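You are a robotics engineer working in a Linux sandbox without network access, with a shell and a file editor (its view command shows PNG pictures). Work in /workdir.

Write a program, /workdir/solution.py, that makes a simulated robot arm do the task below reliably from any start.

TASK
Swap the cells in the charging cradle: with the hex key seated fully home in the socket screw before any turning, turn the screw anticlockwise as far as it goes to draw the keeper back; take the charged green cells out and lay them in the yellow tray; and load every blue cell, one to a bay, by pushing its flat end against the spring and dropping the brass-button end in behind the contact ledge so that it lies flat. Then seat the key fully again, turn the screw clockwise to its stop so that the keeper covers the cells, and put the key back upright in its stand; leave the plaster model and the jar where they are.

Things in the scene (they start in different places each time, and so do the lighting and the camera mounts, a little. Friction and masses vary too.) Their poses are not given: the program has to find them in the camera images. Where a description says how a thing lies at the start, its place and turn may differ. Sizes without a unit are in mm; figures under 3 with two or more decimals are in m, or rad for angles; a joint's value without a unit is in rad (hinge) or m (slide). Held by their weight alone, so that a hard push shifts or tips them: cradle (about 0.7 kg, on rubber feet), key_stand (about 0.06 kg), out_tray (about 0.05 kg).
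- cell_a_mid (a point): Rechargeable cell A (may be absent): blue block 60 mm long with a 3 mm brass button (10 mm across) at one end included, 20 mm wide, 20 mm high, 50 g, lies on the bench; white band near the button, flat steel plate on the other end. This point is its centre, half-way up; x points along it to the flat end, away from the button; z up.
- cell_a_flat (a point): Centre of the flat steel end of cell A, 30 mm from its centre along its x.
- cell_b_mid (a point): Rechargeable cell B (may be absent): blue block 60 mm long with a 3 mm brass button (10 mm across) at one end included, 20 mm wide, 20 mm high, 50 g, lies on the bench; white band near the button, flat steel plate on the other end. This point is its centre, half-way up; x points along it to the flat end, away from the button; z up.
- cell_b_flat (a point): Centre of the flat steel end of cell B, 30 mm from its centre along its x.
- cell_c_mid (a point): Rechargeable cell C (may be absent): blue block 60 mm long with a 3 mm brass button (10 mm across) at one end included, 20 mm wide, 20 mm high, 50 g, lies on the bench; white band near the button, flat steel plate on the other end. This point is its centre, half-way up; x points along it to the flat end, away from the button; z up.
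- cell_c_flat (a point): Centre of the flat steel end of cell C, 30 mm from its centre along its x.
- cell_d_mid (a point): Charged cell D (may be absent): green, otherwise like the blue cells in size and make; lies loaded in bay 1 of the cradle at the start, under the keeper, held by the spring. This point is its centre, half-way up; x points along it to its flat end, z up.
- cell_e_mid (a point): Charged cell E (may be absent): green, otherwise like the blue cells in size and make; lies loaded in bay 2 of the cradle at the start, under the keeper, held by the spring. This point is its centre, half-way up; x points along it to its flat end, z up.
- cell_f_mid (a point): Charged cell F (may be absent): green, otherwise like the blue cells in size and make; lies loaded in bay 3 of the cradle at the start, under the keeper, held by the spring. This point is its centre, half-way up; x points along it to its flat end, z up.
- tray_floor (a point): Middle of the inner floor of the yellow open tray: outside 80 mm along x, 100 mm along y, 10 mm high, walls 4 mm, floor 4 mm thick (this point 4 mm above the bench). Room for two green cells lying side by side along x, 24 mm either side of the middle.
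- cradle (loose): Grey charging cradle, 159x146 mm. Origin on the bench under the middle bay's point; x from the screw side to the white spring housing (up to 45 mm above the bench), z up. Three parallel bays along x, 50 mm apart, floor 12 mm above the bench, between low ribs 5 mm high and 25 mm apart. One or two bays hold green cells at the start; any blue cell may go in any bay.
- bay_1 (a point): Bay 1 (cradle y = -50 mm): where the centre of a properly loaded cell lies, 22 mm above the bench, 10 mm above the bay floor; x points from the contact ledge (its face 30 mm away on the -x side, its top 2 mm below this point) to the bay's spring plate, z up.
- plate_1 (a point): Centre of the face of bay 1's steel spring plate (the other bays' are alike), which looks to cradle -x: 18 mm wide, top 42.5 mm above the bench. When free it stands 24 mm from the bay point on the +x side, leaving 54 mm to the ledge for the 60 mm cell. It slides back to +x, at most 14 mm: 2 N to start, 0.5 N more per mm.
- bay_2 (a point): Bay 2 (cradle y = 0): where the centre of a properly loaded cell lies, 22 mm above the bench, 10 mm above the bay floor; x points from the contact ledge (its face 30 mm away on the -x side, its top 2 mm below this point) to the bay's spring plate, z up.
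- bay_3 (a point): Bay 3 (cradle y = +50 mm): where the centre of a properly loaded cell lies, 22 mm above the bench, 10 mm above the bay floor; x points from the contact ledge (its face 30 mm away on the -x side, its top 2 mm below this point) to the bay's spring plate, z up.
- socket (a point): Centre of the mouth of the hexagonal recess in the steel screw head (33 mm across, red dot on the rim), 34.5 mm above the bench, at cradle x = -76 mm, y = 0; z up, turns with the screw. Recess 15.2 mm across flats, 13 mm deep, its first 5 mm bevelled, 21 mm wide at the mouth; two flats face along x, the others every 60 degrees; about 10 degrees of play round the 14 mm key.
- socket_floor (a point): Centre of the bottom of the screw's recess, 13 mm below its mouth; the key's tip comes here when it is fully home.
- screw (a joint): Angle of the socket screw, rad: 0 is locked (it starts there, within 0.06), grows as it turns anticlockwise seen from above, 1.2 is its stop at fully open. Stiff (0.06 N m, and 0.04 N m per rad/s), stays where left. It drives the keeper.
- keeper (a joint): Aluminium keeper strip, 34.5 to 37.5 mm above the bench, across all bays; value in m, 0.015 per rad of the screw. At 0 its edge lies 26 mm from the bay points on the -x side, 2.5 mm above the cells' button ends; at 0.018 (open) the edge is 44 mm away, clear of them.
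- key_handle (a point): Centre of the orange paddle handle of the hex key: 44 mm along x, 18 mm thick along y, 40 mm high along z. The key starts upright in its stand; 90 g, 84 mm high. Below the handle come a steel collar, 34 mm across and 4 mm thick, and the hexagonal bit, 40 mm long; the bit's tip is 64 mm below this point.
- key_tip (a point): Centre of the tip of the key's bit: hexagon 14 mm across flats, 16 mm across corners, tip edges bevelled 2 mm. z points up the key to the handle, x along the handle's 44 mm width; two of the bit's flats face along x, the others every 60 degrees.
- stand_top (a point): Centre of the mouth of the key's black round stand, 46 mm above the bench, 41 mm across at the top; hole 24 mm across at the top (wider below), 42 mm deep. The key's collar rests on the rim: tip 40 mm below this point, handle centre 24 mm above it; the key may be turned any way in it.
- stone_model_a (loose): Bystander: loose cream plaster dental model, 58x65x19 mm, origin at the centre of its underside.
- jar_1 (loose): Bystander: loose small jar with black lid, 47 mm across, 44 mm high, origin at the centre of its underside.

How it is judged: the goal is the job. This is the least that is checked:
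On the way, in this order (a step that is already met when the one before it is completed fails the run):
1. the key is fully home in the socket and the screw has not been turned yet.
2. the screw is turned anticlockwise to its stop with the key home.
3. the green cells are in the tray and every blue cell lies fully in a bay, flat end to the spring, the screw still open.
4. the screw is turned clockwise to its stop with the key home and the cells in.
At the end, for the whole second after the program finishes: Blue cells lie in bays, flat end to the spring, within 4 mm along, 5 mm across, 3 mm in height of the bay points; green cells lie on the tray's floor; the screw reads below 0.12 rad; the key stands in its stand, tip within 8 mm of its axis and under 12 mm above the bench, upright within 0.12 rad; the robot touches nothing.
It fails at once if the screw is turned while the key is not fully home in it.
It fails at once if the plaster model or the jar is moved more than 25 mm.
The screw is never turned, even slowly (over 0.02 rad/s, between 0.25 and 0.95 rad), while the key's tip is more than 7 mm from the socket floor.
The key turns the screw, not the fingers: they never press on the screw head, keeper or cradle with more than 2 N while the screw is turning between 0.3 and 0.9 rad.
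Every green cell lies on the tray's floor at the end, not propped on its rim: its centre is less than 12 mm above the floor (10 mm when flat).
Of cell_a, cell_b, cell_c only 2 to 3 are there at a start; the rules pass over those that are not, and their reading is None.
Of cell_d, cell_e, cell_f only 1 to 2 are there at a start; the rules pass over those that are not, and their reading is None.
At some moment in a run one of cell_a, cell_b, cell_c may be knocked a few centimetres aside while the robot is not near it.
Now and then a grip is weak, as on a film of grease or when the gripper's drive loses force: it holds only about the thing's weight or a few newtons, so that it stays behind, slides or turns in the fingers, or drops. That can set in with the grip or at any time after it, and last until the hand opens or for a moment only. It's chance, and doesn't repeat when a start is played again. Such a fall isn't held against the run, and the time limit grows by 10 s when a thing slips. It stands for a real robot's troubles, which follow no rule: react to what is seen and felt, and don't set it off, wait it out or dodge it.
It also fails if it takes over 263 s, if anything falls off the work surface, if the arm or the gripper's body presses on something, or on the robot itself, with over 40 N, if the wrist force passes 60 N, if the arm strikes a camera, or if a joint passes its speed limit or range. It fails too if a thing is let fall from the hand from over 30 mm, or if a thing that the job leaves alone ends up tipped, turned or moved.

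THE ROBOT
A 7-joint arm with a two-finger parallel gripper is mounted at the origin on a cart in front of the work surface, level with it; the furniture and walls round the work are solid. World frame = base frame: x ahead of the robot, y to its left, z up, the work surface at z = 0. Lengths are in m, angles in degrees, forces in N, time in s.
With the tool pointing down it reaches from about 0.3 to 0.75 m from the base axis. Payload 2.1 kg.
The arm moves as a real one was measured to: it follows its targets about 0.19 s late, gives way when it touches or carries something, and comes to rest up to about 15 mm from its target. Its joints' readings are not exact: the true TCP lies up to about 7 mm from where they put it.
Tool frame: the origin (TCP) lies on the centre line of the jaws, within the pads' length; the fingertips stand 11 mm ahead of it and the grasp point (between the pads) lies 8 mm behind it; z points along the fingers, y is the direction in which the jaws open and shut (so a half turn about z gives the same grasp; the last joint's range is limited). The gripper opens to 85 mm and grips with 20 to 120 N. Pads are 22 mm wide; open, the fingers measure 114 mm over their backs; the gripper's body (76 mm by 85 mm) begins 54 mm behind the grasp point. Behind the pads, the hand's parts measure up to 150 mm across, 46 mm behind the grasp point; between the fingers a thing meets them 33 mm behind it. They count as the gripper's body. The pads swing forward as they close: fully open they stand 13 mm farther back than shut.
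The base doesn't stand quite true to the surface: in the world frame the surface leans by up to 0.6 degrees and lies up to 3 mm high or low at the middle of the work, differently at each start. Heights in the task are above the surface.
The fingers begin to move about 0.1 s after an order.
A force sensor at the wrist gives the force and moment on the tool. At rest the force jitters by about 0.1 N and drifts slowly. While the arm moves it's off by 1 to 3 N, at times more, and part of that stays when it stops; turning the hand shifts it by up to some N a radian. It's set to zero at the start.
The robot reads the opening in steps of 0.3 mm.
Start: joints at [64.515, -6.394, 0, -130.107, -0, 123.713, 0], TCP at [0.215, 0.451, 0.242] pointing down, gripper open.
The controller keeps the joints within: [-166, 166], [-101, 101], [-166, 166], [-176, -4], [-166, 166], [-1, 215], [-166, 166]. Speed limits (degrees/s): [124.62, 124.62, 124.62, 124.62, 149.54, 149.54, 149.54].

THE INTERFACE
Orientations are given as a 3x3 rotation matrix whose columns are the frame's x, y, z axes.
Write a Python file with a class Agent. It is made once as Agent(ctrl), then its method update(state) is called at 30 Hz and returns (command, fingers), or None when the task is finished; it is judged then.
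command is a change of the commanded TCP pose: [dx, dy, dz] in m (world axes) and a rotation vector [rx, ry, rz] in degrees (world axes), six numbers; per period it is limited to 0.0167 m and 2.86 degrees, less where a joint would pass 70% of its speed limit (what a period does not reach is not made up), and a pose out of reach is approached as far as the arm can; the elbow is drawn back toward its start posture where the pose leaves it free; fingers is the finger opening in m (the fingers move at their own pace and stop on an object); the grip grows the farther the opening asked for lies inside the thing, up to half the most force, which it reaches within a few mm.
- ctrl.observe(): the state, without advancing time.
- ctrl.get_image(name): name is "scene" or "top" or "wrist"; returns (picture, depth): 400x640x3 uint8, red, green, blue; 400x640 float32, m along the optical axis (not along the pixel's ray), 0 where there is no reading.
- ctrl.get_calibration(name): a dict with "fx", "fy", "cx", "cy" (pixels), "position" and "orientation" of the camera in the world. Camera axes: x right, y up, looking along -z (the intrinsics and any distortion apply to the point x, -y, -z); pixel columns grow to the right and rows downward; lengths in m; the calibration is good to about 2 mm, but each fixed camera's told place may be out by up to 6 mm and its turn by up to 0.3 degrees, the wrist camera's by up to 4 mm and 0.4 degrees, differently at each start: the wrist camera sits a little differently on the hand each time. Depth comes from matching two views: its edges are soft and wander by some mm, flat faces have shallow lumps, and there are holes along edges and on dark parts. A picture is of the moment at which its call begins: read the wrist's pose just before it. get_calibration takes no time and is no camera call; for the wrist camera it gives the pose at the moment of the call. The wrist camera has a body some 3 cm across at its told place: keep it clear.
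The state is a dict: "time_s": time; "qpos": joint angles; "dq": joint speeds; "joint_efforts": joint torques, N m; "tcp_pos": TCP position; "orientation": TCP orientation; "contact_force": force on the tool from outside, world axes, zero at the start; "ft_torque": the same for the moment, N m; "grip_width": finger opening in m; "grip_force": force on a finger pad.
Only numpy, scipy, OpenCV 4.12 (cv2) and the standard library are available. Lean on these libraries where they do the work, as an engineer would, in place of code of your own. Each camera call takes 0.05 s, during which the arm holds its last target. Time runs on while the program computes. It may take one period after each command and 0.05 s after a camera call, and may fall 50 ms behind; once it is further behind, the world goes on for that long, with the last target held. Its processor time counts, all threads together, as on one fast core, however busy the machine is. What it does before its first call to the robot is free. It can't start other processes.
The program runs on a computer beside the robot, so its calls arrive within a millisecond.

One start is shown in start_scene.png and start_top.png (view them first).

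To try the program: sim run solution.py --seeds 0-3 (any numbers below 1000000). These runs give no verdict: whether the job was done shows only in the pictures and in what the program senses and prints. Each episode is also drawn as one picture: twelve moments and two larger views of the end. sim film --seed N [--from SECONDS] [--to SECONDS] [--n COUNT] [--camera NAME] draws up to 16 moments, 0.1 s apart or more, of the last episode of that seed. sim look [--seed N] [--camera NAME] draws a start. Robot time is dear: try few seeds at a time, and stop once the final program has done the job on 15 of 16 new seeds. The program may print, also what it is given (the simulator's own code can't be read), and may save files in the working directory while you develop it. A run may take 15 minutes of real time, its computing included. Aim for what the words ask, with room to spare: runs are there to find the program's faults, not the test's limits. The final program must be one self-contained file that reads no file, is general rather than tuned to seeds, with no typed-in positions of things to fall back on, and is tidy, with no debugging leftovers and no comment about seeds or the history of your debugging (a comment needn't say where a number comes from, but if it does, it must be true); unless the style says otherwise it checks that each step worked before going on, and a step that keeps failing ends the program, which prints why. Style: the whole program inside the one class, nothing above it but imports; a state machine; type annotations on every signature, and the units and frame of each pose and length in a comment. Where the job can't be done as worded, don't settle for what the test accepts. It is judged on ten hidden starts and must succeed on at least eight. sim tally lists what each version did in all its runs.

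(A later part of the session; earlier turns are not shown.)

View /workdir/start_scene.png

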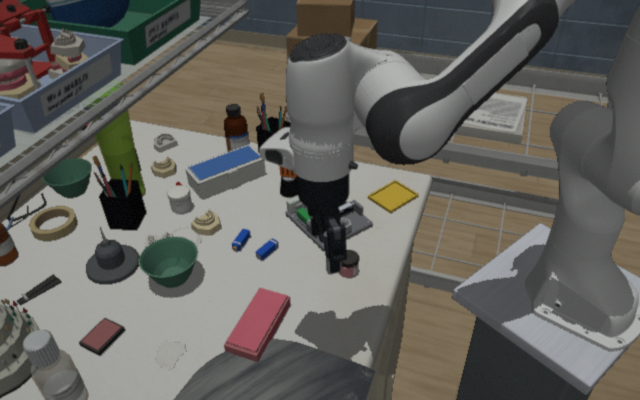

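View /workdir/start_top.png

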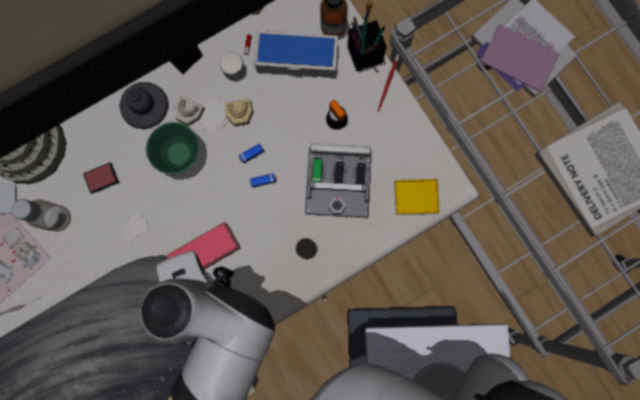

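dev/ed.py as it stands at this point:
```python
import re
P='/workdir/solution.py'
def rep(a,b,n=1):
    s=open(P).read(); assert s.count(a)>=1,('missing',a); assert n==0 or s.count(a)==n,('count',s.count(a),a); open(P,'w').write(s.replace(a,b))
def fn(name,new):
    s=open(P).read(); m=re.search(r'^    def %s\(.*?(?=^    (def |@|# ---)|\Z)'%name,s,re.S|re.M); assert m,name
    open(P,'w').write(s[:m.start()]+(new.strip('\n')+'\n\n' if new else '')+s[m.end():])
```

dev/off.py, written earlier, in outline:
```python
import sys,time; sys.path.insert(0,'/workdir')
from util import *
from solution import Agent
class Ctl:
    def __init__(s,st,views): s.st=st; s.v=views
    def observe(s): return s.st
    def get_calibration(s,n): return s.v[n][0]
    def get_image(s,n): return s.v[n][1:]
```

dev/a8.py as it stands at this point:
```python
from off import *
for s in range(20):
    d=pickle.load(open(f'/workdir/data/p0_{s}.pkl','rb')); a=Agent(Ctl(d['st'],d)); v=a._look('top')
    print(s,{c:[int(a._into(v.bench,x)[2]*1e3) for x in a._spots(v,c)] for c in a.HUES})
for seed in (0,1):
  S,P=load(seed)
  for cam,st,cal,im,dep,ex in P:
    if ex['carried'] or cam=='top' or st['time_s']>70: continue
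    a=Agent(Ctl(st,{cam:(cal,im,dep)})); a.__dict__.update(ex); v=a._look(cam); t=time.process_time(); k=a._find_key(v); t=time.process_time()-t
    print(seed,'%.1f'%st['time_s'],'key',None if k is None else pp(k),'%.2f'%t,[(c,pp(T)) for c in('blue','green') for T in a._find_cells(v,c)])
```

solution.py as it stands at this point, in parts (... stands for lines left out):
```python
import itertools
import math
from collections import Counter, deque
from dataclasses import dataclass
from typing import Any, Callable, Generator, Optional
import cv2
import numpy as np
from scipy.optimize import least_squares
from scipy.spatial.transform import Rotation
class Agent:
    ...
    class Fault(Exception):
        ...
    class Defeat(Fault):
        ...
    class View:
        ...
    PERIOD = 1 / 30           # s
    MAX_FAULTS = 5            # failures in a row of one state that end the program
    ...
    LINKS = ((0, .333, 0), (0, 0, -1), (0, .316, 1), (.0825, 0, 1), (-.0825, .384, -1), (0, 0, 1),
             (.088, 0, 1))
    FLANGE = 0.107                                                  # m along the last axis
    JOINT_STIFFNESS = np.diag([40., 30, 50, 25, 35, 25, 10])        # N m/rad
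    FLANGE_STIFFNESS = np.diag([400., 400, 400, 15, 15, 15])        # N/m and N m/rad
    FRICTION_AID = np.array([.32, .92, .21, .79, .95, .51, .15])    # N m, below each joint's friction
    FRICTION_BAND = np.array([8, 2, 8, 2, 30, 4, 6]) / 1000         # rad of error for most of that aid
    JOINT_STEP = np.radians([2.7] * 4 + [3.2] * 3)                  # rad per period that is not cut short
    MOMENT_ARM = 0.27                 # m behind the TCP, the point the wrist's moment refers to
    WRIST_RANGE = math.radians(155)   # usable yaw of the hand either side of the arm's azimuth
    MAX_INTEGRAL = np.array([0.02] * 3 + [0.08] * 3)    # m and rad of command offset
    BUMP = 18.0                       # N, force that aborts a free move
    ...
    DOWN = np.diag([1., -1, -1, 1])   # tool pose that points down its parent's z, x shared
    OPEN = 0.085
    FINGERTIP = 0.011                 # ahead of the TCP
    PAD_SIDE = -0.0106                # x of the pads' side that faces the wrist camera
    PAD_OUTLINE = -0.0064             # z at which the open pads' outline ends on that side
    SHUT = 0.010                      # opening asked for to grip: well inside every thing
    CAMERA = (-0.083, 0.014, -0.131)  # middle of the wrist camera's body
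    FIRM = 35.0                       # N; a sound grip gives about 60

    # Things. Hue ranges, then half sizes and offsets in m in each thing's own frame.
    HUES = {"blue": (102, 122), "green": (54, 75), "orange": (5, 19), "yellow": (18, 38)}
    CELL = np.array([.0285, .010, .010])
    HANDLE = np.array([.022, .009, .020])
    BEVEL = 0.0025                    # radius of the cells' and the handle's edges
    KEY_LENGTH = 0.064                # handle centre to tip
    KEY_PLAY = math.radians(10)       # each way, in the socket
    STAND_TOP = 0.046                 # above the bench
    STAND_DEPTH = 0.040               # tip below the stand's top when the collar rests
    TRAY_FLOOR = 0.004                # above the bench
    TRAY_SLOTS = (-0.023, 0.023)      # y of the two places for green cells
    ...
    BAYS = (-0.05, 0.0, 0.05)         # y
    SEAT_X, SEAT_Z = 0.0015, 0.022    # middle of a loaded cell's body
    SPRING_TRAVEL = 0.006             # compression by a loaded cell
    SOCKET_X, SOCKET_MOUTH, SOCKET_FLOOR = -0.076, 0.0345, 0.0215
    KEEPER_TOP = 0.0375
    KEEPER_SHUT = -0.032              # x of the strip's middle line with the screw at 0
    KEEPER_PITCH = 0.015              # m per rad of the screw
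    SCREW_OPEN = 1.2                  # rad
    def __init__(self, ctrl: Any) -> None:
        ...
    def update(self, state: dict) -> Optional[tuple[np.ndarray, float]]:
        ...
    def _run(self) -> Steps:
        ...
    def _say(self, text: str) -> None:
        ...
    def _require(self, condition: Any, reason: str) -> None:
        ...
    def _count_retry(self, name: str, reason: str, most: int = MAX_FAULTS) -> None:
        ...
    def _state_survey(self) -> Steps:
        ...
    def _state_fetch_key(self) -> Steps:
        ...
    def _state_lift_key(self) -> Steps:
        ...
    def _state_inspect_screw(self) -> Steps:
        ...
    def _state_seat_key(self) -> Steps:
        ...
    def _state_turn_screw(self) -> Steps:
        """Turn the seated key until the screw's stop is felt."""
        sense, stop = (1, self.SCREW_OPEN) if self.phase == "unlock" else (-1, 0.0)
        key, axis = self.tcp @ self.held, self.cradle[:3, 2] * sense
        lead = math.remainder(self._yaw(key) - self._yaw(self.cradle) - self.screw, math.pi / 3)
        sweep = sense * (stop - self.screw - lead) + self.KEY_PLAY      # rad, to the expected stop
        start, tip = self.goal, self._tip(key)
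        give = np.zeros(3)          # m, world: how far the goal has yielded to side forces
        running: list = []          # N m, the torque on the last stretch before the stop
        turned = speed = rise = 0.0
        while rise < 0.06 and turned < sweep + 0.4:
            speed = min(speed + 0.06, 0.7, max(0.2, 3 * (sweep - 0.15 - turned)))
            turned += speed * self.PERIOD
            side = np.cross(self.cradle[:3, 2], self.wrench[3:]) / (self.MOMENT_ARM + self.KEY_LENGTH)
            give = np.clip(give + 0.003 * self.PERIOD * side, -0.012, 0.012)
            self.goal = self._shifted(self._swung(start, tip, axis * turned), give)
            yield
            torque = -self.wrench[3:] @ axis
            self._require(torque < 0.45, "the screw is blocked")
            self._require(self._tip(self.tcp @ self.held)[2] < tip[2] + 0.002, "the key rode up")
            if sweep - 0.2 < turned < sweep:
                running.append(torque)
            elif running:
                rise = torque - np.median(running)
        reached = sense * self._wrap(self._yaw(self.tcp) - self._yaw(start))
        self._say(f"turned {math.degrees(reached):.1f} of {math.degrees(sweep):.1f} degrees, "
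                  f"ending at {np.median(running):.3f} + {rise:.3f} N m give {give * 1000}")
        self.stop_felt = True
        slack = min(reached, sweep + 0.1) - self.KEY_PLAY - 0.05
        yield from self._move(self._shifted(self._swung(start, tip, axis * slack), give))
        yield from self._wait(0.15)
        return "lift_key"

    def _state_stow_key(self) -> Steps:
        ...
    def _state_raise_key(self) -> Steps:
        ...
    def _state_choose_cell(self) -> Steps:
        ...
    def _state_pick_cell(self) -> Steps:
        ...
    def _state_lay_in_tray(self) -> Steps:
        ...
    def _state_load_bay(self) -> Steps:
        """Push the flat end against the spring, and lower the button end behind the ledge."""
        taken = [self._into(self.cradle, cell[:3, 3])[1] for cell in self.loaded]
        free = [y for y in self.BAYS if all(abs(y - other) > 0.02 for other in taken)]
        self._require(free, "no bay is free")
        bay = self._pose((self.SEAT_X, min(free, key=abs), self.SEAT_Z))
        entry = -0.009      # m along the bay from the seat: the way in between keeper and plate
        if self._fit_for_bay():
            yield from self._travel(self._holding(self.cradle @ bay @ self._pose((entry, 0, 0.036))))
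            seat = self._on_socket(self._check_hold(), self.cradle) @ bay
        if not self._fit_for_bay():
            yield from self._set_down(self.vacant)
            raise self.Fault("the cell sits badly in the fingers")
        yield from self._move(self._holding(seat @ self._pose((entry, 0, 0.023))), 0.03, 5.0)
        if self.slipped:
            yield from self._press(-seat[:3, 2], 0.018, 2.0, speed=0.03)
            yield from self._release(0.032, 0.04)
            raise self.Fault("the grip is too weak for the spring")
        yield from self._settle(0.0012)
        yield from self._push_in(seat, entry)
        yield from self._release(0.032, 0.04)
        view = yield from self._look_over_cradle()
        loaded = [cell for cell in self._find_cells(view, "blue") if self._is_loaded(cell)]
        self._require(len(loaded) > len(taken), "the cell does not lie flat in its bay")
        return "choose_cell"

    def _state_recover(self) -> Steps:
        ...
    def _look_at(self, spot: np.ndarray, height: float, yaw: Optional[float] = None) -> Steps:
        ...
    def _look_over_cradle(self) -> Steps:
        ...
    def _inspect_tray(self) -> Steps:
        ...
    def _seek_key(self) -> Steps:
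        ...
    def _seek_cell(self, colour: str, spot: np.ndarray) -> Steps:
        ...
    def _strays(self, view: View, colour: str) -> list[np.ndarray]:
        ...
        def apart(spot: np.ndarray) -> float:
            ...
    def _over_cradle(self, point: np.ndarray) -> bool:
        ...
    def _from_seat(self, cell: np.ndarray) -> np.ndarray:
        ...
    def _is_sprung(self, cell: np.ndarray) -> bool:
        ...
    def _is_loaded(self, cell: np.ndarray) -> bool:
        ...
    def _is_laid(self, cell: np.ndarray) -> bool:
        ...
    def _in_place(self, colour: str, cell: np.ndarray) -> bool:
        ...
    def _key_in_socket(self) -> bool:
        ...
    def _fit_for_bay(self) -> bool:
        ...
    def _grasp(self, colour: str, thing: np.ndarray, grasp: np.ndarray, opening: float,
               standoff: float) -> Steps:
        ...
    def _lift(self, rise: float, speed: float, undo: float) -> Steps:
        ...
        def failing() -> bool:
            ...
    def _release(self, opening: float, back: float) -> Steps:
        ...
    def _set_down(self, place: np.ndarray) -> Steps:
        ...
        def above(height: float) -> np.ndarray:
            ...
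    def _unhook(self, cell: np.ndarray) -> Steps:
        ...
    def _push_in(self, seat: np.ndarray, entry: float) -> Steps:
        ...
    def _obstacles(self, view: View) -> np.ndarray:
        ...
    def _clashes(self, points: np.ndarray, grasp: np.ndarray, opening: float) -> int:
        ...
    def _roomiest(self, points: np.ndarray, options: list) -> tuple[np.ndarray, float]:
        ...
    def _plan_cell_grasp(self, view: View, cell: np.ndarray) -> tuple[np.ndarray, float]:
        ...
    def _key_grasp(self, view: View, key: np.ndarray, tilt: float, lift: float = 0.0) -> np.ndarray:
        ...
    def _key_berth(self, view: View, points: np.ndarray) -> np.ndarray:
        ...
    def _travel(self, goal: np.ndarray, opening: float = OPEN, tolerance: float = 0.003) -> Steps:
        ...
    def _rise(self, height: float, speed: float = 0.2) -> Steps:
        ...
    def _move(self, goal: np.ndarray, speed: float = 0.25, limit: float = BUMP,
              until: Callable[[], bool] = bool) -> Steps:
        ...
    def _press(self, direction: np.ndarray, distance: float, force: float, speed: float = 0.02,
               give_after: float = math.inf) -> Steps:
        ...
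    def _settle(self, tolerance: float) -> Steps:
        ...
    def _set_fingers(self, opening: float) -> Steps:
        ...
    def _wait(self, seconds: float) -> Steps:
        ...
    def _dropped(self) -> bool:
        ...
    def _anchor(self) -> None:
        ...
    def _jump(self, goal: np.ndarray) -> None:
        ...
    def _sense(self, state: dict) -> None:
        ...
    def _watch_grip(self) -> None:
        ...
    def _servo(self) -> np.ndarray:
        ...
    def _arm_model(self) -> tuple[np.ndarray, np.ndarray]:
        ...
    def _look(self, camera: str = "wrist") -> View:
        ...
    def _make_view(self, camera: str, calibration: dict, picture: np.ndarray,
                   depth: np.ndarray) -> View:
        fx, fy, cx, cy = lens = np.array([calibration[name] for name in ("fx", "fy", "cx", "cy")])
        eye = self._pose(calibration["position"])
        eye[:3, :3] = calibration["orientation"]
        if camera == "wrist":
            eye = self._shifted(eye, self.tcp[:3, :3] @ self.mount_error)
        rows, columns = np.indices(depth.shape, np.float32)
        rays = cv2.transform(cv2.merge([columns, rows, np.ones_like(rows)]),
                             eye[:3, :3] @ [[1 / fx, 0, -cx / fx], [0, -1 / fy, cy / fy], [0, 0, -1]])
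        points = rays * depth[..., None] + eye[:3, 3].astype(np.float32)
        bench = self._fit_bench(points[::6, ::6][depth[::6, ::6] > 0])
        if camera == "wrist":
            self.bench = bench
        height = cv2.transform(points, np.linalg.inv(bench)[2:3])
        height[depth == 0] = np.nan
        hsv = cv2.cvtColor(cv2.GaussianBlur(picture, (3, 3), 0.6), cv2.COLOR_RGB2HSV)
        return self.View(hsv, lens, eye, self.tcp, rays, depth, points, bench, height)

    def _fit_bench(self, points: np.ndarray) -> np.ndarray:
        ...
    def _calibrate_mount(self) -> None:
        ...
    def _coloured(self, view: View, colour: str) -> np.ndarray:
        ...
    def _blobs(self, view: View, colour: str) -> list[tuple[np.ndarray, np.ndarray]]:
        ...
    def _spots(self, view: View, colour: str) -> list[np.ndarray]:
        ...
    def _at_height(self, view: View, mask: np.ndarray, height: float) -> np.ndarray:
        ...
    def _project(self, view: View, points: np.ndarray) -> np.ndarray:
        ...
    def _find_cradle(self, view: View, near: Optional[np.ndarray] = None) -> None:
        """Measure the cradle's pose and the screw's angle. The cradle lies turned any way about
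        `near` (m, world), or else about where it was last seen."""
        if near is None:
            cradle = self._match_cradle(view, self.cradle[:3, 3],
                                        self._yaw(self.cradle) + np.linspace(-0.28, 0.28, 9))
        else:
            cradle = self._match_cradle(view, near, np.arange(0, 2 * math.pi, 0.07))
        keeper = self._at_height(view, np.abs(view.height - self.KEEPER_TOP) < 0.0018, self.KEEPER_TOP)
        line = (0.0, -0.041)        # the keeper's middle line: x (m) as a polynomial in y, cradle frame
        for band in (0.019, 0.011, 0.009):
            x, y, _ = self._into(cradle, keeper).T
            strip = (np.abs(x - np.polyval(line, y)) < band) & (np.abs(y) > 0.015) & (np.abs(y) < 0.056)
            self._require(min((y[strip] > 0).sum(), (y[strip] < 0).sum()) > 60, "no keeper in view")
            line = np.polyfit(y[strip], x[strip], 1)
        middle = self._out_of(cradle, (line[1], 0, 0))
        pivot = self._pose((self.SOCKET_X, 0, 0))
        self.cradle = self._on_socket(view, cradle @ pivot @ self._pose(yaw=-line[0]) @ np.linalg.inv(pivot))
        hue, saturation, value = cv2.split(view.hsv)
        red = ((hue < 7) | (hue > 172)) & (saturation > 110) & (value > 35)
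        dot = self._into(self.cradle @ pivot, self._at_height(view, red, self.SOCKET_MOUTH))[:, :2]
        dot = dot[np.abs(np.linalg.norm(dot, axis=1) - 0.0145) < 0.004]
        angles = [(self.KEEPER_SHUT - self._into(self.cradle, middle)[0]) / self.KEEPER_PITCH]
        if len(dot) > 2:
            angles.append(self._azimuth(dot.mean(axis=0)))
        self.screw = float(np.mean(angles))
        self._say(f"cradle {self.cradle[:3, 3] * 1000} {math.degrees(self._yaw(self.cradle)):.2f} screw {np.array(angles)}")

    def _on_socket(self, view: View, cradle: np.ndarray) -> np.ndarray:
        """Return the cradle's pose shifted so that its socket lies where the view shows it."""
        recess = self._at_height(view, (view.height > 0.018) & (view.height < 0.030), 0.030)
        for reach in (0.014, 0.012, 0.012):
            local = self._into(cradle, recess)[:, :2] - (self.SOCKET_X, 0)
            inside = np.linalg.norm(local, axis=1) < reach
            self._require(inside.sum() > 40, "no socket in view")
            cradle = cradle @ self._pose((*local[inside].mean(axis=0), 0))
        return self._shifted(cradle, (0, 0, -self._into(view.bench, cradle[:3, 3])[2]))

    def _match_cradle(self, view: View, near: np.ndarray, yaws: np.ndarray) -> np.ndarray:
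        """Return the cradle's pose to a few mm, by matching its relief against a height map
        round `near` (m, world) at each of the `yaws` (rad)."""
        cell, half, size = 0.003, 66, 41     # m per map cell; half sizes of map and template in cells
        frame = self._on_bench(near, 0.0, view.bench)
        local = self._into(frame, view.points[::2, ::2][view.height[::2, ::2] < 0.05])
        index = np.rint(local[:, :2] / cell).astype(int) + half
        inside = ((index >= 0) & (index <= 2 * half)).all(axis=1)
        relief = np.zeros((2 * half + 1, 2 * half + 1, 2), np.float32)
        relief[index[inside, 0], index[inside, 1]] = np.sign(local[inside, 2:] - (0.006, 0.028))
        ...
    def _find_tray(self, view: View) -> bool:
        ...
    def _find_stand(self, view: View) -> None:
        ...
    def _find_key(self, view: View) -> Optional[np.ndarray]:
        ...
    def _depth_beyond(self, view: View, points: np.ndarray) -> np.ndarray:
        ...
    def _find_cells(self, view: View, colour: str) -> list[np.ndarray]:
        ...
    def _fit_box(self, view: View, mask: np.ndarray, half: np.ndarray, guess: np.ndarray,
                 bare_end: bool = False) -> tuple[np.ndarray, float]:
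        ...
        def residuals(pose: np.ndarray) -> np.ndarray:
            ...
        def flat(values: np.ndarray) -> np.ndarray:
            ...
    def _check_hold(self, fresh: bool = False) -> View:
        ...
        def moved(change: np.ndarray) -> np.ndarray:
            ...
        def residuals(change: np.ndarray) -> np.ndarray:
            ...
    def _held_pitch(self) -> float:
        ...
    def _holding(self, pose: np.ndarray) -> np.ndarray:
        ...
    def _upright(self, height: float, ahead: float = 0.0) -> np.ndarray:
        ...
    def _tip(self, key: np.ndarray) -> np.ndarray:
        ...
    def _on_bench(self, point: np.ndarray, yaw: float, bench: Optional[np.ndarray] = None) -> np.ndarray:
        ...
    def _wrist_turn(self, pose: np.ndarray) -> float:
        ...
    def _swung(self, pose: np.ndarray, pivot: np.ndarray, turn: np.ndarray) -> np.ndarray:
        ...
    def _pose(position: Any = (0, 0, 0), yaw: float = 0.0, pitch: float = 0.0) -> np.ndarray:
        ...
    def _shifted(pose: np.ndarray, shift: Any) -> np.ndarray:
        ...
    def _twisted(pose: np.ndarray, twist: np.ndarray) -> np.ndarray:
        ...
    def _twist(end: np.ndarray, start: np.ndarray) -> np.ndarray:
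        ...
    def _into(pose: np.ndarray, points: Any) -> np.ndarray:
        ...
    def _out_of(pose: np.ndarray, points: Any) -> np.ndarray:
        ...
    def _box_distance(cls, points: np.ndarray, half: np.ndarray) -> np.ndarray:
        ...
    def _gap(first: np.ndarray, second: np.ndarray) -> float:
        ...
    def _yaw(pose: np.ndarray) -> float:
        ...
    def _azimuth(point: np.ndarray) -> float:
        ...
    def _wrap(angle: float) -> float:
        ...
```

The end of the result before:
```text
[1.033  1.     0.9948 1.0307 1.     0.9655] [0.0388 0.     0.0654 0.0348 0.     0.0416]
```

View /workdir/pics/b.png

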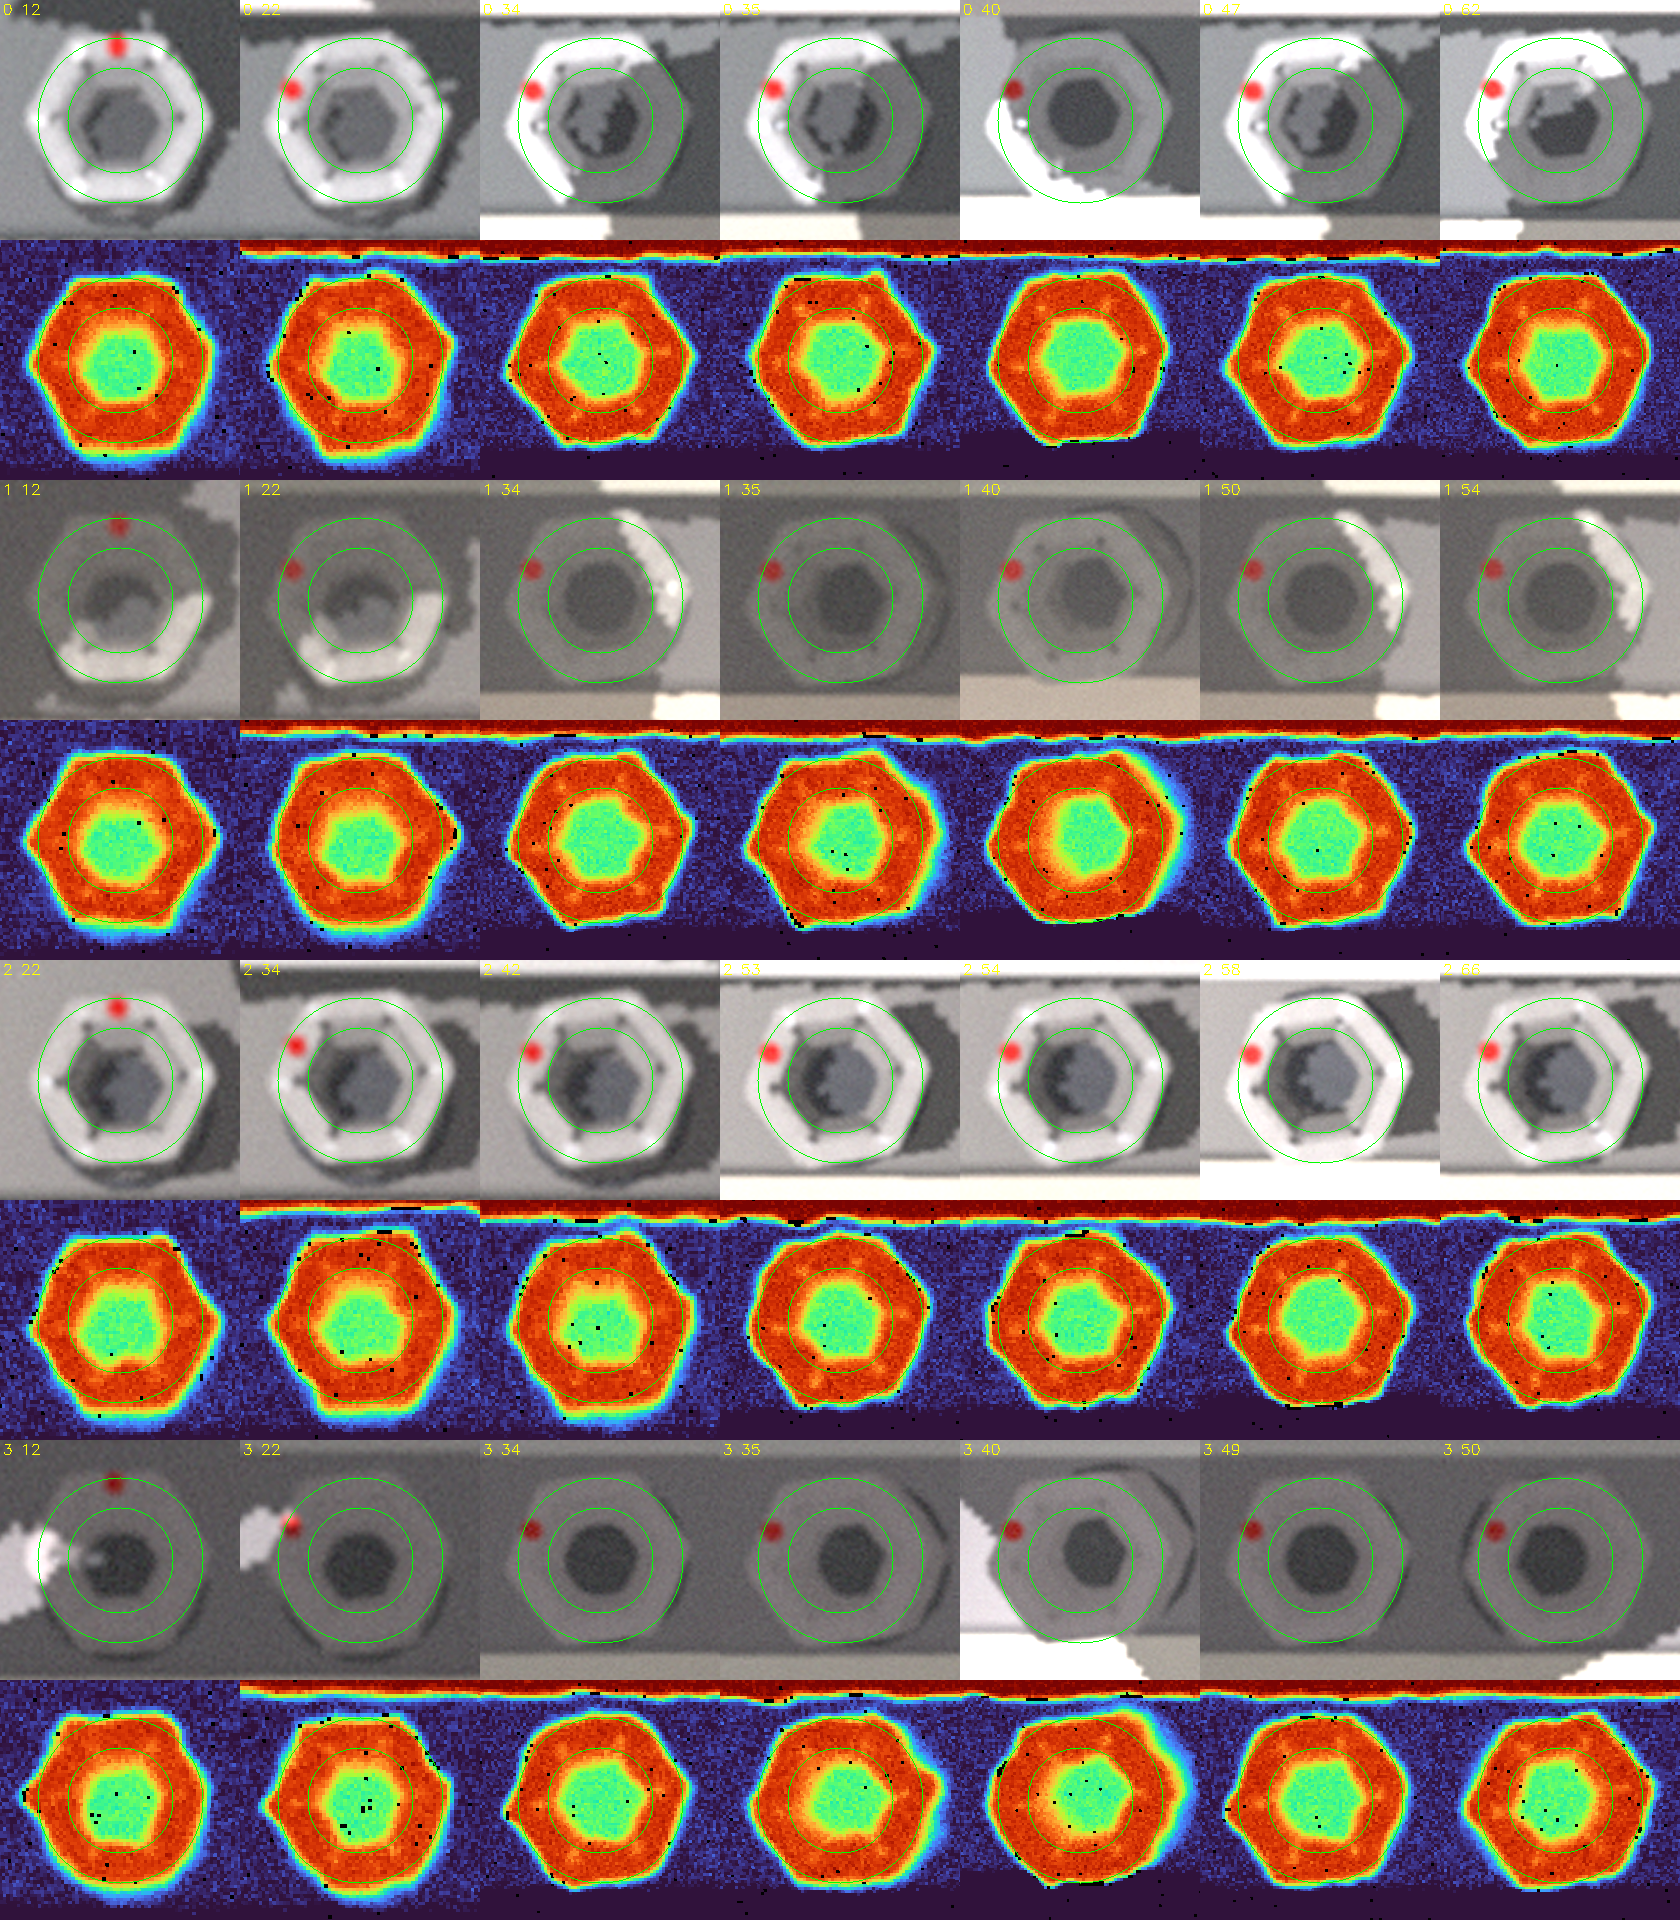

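```bash
cd /workdir/dev; cat > e11.py <<'E'
from ed import *
fn('_on_socket','''
    def _on_socket(self, view: View, cradle: np.ndarray) -> np.ndarray:
        """Return the cradle's pose shifted so that its socket lies where the view shows it: half-way
        between the middles of the recess and of the whole head."""
        recess = self._at_height(view, (view.height > 0.018) & (view.height < 0.030), 0.030)
        rim = self._at_height(view, (view.height >= 0.030) & (view.height < 0.0365), 0.031)
        for reach in (0.014, 0.012, 0.012, 0.012):
            hole, ring = (self._into(cradle, points)[:, :2] - (self.SOCKET_X, 0) for points in (recess, rim))
            hole = hole[np.linalg.norm(hole, axis=1) < reach]
            ring = ring[(np.abs(ring) < (0.018, 0.021)).all(axis=1)]
            self._require(len(hole) > 40 and len(ring) > 150, "no socket in view")
            middle = (hole.mean(axis=0) + np.vstack([hole, ring]).mean(axis=0)) / 2
            cradle = cradle @ self._pose((*middle, 0))
        return self._shifted(cradle, (0, 0, -self._into(view.bench, cradle[:3, 3])[2]))
''')
rep('''        hsv = cv2.cvtColor(cv2.GaussianBlur(picture, (3, 3), 0.6), cv2.COLOR_RGB2HSV)
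''','''        picture = cv2.GaussianBlur(picture, (3, 3), 0.6)
        bare = picture[::6, ::6][np.abs(height[::6, ::6]) < 0.002]
        if len(bare) > 200:     # take the light's tint out, by the nearly white bench
            tint = np.median(bare, axis=0) / (1.03, 1.0, 0.98)
            picture = cv2.transform(picture, np.diag(np.clip(tint.mean() / tint, 0.85, 1.15)))
        hsv = cv2.cvtColor(picture, cv2.COLOR_RGB2HSV)
''')
rep('"blue": (102, 122), "green": (54, 75)','"blue": (100, 126), "green": (45, 77)')
rep('''        slack = min(reached, sweep + 0.1) - self.KEY_PLAY - 0.05
        yield from self._move(self._shifted(self._swung(start, tip, axis * slack), give))
        yield from self._wait(0.15)
''','''        # The bit is wedged now. Turning back briskly frees it; slowly it would drag the screw along.
        slack = min(reached, sweep + 0.15) - self.KEY_PLAY - 0.05
        for angle in np.arange(reached, slack, -0.048):
            self.goal = self._shifted(self._swung(start, tip, axis * angle), give)
            yield
        yield from self._wait(0.4)
''')
rep('while rise < 0.06 and','while rise < 0.045 and')
E
python3 e11.py; cat > a11.py <<'E'
from off import *
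import io,contextlib
for s in range(20):
    d=pickle.load(open(f'/workdir/data/p0_{s}.pkl','rb')); a=Agent(Ctl(d['st'],d)); v=a._look('top')
    print(s,{c:[tuple(np.median(v.hsv[b],0)[:2].astype(int).tolist()) for b,_ in a._blobs(v,c)] for c in a.HUES})
for seed in range(4):
  S,P=load(seed); H={c:[] for c in Agent.HUES}; miss=[]; scr=[]
  for cam,st,cal,im,dep,ex in P:
    if cam=='top': continue
    a=Agent(Ctl(st,{cam:(cal,im,dep)})); a.__dict__.update(ex); v=a._look(cam)
    for c in H:
        B=a._blobs(v,c); H[c]+=[np.percentile(v.hsv[b],[3,97],axis=0)[:,:2].T.ravel() for b,_ in B]
        if c in('blue','green') and not ex['carried'] and len(a._find_cells(v,c))!=len(B): miss.append((c,round(st['time_s'],1)))
    loc=a._into(a.cradle,st['tcp_pos'])
    if -.055<loc[0]<.02 and abs(loc[1])<.01 and loc[2]>.09:
        with contextlib.redirect_stdout(io.StringIO()) as f: a._find_cradle(v)
        print(f.getvalue().strip())
  print(seed,miss); print({c:(np.min(h,0),np.max(h,0)) for c,h in H.items() if h})
E
python3 a11.py
```

```text
0 {'blue': [(110, 216), (110, 212), (110, 213)], 'green': [(68, 201)], 'orange': [(11, 238)], 'yellow': [(25, 255)]}
1 {'blue': [(111, 221), (111, 218)], 'green': [(67, 206)], 'orange': [(11, 245)], 'yellow': [(28, 255)]}
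2 {'blue': [(111, 205), (111, 208), (111, 204)], 'green': [(68, 200)], 'orange': [(11, 246)], 'yellow': [(24, 255)]}
3 {'blue': [(110, 195), (110, 190)], 'green': [(68, 197), (68, 198)], 'orange': [(11, 239)], 'yellow': [(24, 248)]}
4 {'blue': [(108, 208), (108, 206), (108, 202)], 'green': [(66, 199)], 'orange': [(12, 247)], 'yellow': [(29, 255)]}
5 {'blue': [(109, 204), (108, 200), (109, 200)], 'green': [(64, 189)], 'orange': [(15, 82), (12, 245)], 'yellow': [(29, 233)]}
6 {'blue': [(111, 171), (111, 169), (111, 169)], 'green': [(66, 161), (66, 160)], 'orange': [(12, 193)], 'yellow': [(29, 201)]}
7 {'blue': [(109, 171), (110, 215), (110, 212)], 'green': [(67, 202), (67, 202)], 'orange': [(12, 246)], 'yellow': [(29, 254)]}
8 {'blue': [(109, 196), (109, 200)], 'green': [(65, 197)], 'orange': [(15, 95), (13, 77), (13, 82), (13, 75), (13, 248), (13, 75)], 'yellow': [(29, 251)]}
9 {'blue': [(110, 194), (109, 193), (110, 191)], 'green': [(66, 187)], 'orange': [(12, 232)], 'yellow': [(27, 255)]}
10 {'blue': [(112, 173), (112, 173), (112, 173)], 'green': [(67, 159)], 'orange': [(10, 223)], 'yellow': [(29, 236)]}
11 {'blue': [(111, 217), (111, 225), (111, 221)], 'green': [(69, 213)], 'orange': [(11, 243)], 'yellow': [(26, 255)]}
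12 {'blue': [(109, 204), (109, 197), (109, 203)], 'green': [(67, 188)], 'orange': [(12, 236)], 'yellow': [(29, 250)]}
13 {'blue': [(111, 177), (111, 177), (111, 177)], 'green': [(67, 158), (67, 156)], 'orange': [(10, 204)], 'yellow': [(26, 217)]}
14 {'blue': [(110, 221), (110, 212), (110, 222)], 'green': [(67, 204)], 'orange': [(11, 244)], 'yellow': [(24, 255)]}
15 {'blue': [(109, 164), (110, 166), (110, 169)], 'green': [(64, 158)], 'orange': [(12, 193)], 'yellow': [(29, 185)]}
16 {'blue': [(110, 213), (110, 216), (110, 214)], 'green': [(66, 202)], 'orange': [(11, 242)], 'yellow': [(29, 252)]}
17 {'blue': [(112, 174), (112, 174)], 'green': [(65, 160)], 'orange': [(9, 202)], 'yellow': [(27, 227)]}
18 {'blue': [(111, 210), (110, 212)], 'green': [(68, 204)], 'orange': [(11, 247)], 'yellow': [(25, 255)]}
19 {'blue': [(112, 175), (113, 171)], 'green': [(67, 175), (67, 170)], 'orange': [(10, 219)], 'yellow': [(25, 254)]}
11.9 s  cradle [500.4338 191.6198   5.0843] -11.47 screw [0.0236 0.0478]
22.1 s  cradle [500.4457 191.1645   5.0388] -11.71 screw [1.1675 1.1525]
34.3 s  cradle [500.528  191.7077   4.3335] -11.71 screw [1.1781 1.149 ]
35.0 s  cradle [500.5606 191.8275   4.3537] -11.52 screw [1.162 1.133]
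47.1 s  cradle [499.9119 191.8645   4.32  ] -11.66 screw [1.1734 1.15  ]
67.7 s  cradle [500.4423 191.1511   4.3545] -12.02 screw [1.1684 1.1517]
68.1 s  cradle [500.6018 191.6156   4.4087] -11.82 screw [1.1695 1.1397]
83.8 s  cradle [500.4469 191.4152   4.3695] -11.77 screw [1.161 1.144]
103.1 s  cradle [501.2638 191.8322   4.3574] -11.28 screw [1.1556 1.1338]
103.5 s  cradle [501.2534 191.7445   4.3839] -11.27 screw [1.1597 1.1383]
119.5 s  cradle [501.6668 191.8446   4.3827] -11.35 screw [1.1495 1.114 ]
119.9 s  cradle [501.8727 191.3662   4.4105] -11.76 screw [1.1653 1.1432]
128.0 s  cradle [501.924  190.8929   5.0926] -11.66 screw [1.1848 1.1505]
138.5 s  cradle [501.7629 190.4772   5.0414] -12.08 screw [0.0269 0.0478]
0 [('blue', 3.7), ('blue', 3.7), ('blue', 3.8), ('blue', 3.8), ('blue', 3.9), ('blue', 35.0), ('blue', 70.0), ('blue', 85.7), ('blue', 105.4)]
{'blue': (array([108.  , 111.  , 122.94, 196.51]), array([109., 112., 165., 209.])), 'green': (array([ 52.,  69., 111., 162.]), array([ 67.,  71., 128., 176.])), 'orange': (array([ 10.  ,  13.  , 136.51, 216.  ]), array([ 10.,  13., 153., 217.])), 'yellow': (array([ 23.,  25., 141., 198.]), array([ 24.,  26., 180., 205.]))}
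11.6 s  cradle [510.597  308.3525   1.9911] 9.47 screw [0.0344 0.0252]
21.8 s  cradle [510.4187 308.3438   2.0295] 9.64 screw [1.19   1.1559]
34.2 s  cradle [509.7965 308.7762   1.3108] 9.83 screw [1.1731 1.1503]
49.7 s  cradle [509.1557 308.8033   1.2402] 9.47 screw [1.1783 1.1607]
53.8 s  cradle [509.0799 308.6768   1.2794] 9.36 screw [1.1772 1.1532]
57.8 s  cradle [509.0082 308.4958   1.2783] 9.27 screw [1.1738 1.1566]
62.0 s  cradle [509.1668 308.6011   1.2478] 9.25 screw [1.1788 1.1601]
66.0 s  cradle [509.0958 308.813    1.2755] 9.44 screw [1.1813 1.1497]
1 [('green', 5.2), ('green', 29.9), ('green', 32.2), ('blue', 35.2), ('blue', 49.7), ('blue', 53.8), ('blue', 57.8), ('blue', 62.0), ('blue', 66.0)]
{'blue': (array([109., 112.,  76., 122.]), array([112., 115., 144., 206.])), 'green': (array([ 48.  ,  64.  ,  76.36, 112.  ]), array([ 67.,  70., 114., 169.])), 'orange': (array([  8.  ,  10.  ,  95.13, 159.  ]), array([ 10.  ,  13.  , 143.84, 211.  ])), 'yellow': (array([ 22.,  26., 118., 178.]), array([ 24.,  27., 170., 203.]))}
22.3 s  cradle [498.6206 180.8031   1.1908] -10.21 screw [0.0818 0.0504]
33.8 s  cradle [498.4359 180.7345   1.1739] -10.34 screw [1.1368 1.1014]
42.0 s  cradle [498.5045 181.0173   1.1907] -9.97 screw [1.2269 1.1783]
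52.9 s  cradle [498.4178 180.7908   0.5734] -10.26 screw [1.211  1.2028]
53.6 s  cradle [498.409  180.6516   0.5573] -10.40 screw [1.2143 1.1839]
65.8 s  cradle [497.6173 180.9317   0.5376] -10.32 screw [1.1967 1.1816]
75.2 s  cradle [497.7687 181.0727   0.6235] -10.20 screw [1.1963 1.1801]
98.6 s  cradle [498.6377 181.004    0.5633] -10.21 screw [1.2003 1.1857]
98.9 s  cradle [498.5933 180.8245   0.6409] -10.41 screw [1.2039 1.1881]
117.4 s  cradle [499.4323 180.6925   0.6162] -10.07 screw [1.2031 1.1829]
117.8 s  cradle [499.4949 180.669    0.6138] -10.16 screw [1.2156 1.1835]
131.6 s  cradle [499.752  180.5813   0.577 ] -10.30 screw [1.2019 1.175 ]
131.9 s  cradle [500.092  181.0719   0.6531] -9.92 screw [1.2105 1.1805]
139.6 s  cradle [499.8618 180.1975   1.1629] -10.46 screw [1.1906 1.1762]
150.7 s  cradle [500.0214 180.6723   1.1801] -10.14 screw [0.0493 0.0423]
2 [('blue', 5.5), ('blue', 49.4), ('blue', 67.3), ('blue', 76.7), ('blue', 134.0), ('blue', 158.2)]
{'blue': (array([109., 112., 120., 189.]), array([110., 115., 156., 211.])), 'green': (array([ 53.,  69., 109., 163.]), array([ 67.,  72., 136., 179.])), 'orange': (array([  8.,  13., 132., 216.]), array([ 10.  ,  14.  , 156.49, 219.  ])), 'yellow': (array([ 23.,  24., 141., 203.]), array([ 23.,  26., 178., 212.]))}
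11.9 s  cradle [563.3991 246.7306   1.2513] 1.17 screw [0.0314 0.0581]
22.2 s  cradle [563.3789 245.9425   1.1992] 0.85 screw [1.1638 1.1197]
34.1 s  cradle [563.3898 246.9644   0.5323] 0.94 screw [1.1663 1.1444]
48.8 s  cradle [562.8467 246.9686   0.5098] 0.65 screw [1.1639 1.1367]
63.6 s  cradle [562.0766 247.2805   0.4991] 1.01 screw [1.1585 1.1298]
89.4 s  cradle [562.9979 246.9955   0.5678] 0.90 screw [1.163 1.129]
89.7 s  cradle [563.0629 247.3333   0.6057] 1.08 screw [1.1536 1.131 ]
103.5 s  cradle [563.8087 247.0178   0.5187] 1.09 screw [1.1625 1.1327]
103.9 s  cradle [564.0684 247.2494   0.5672] 1.18 screw [1.1673 1.1511]
111.6 s  cradle [564.0815 246.8151   1.2521] 1.52 screw [1.1809 1.1247]
122.7 s  cradle [563.9036 247.1617   1.1827] 1.62 screw [0.0695 0.074 ]
3 [('blue', 3.8), ('blue', 3.8), ('blue', 3.9), ('blue', 3.9), ('blue', 4.0), ('green', 49.7), ('green', 106.0), ('green', 130.3)]
{'blue': (array([107., 110., 126., 190.]), array([109.  , 112.  , 153.41, 207.  ])), 'green': (array([ 49.49,  68.  , 104.  , 159.  ]), array([ 67.,  70., 131., 174.])), 'orange': (array([  9. ,  12. , 133.3, 210. ]), array([ 10.  ,  13.  , 153.97, 217.  ])), 'yellow': (array([ 21.,  23., 133., 189.]), array([ 23.,  30., 185., 205.]))}
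```

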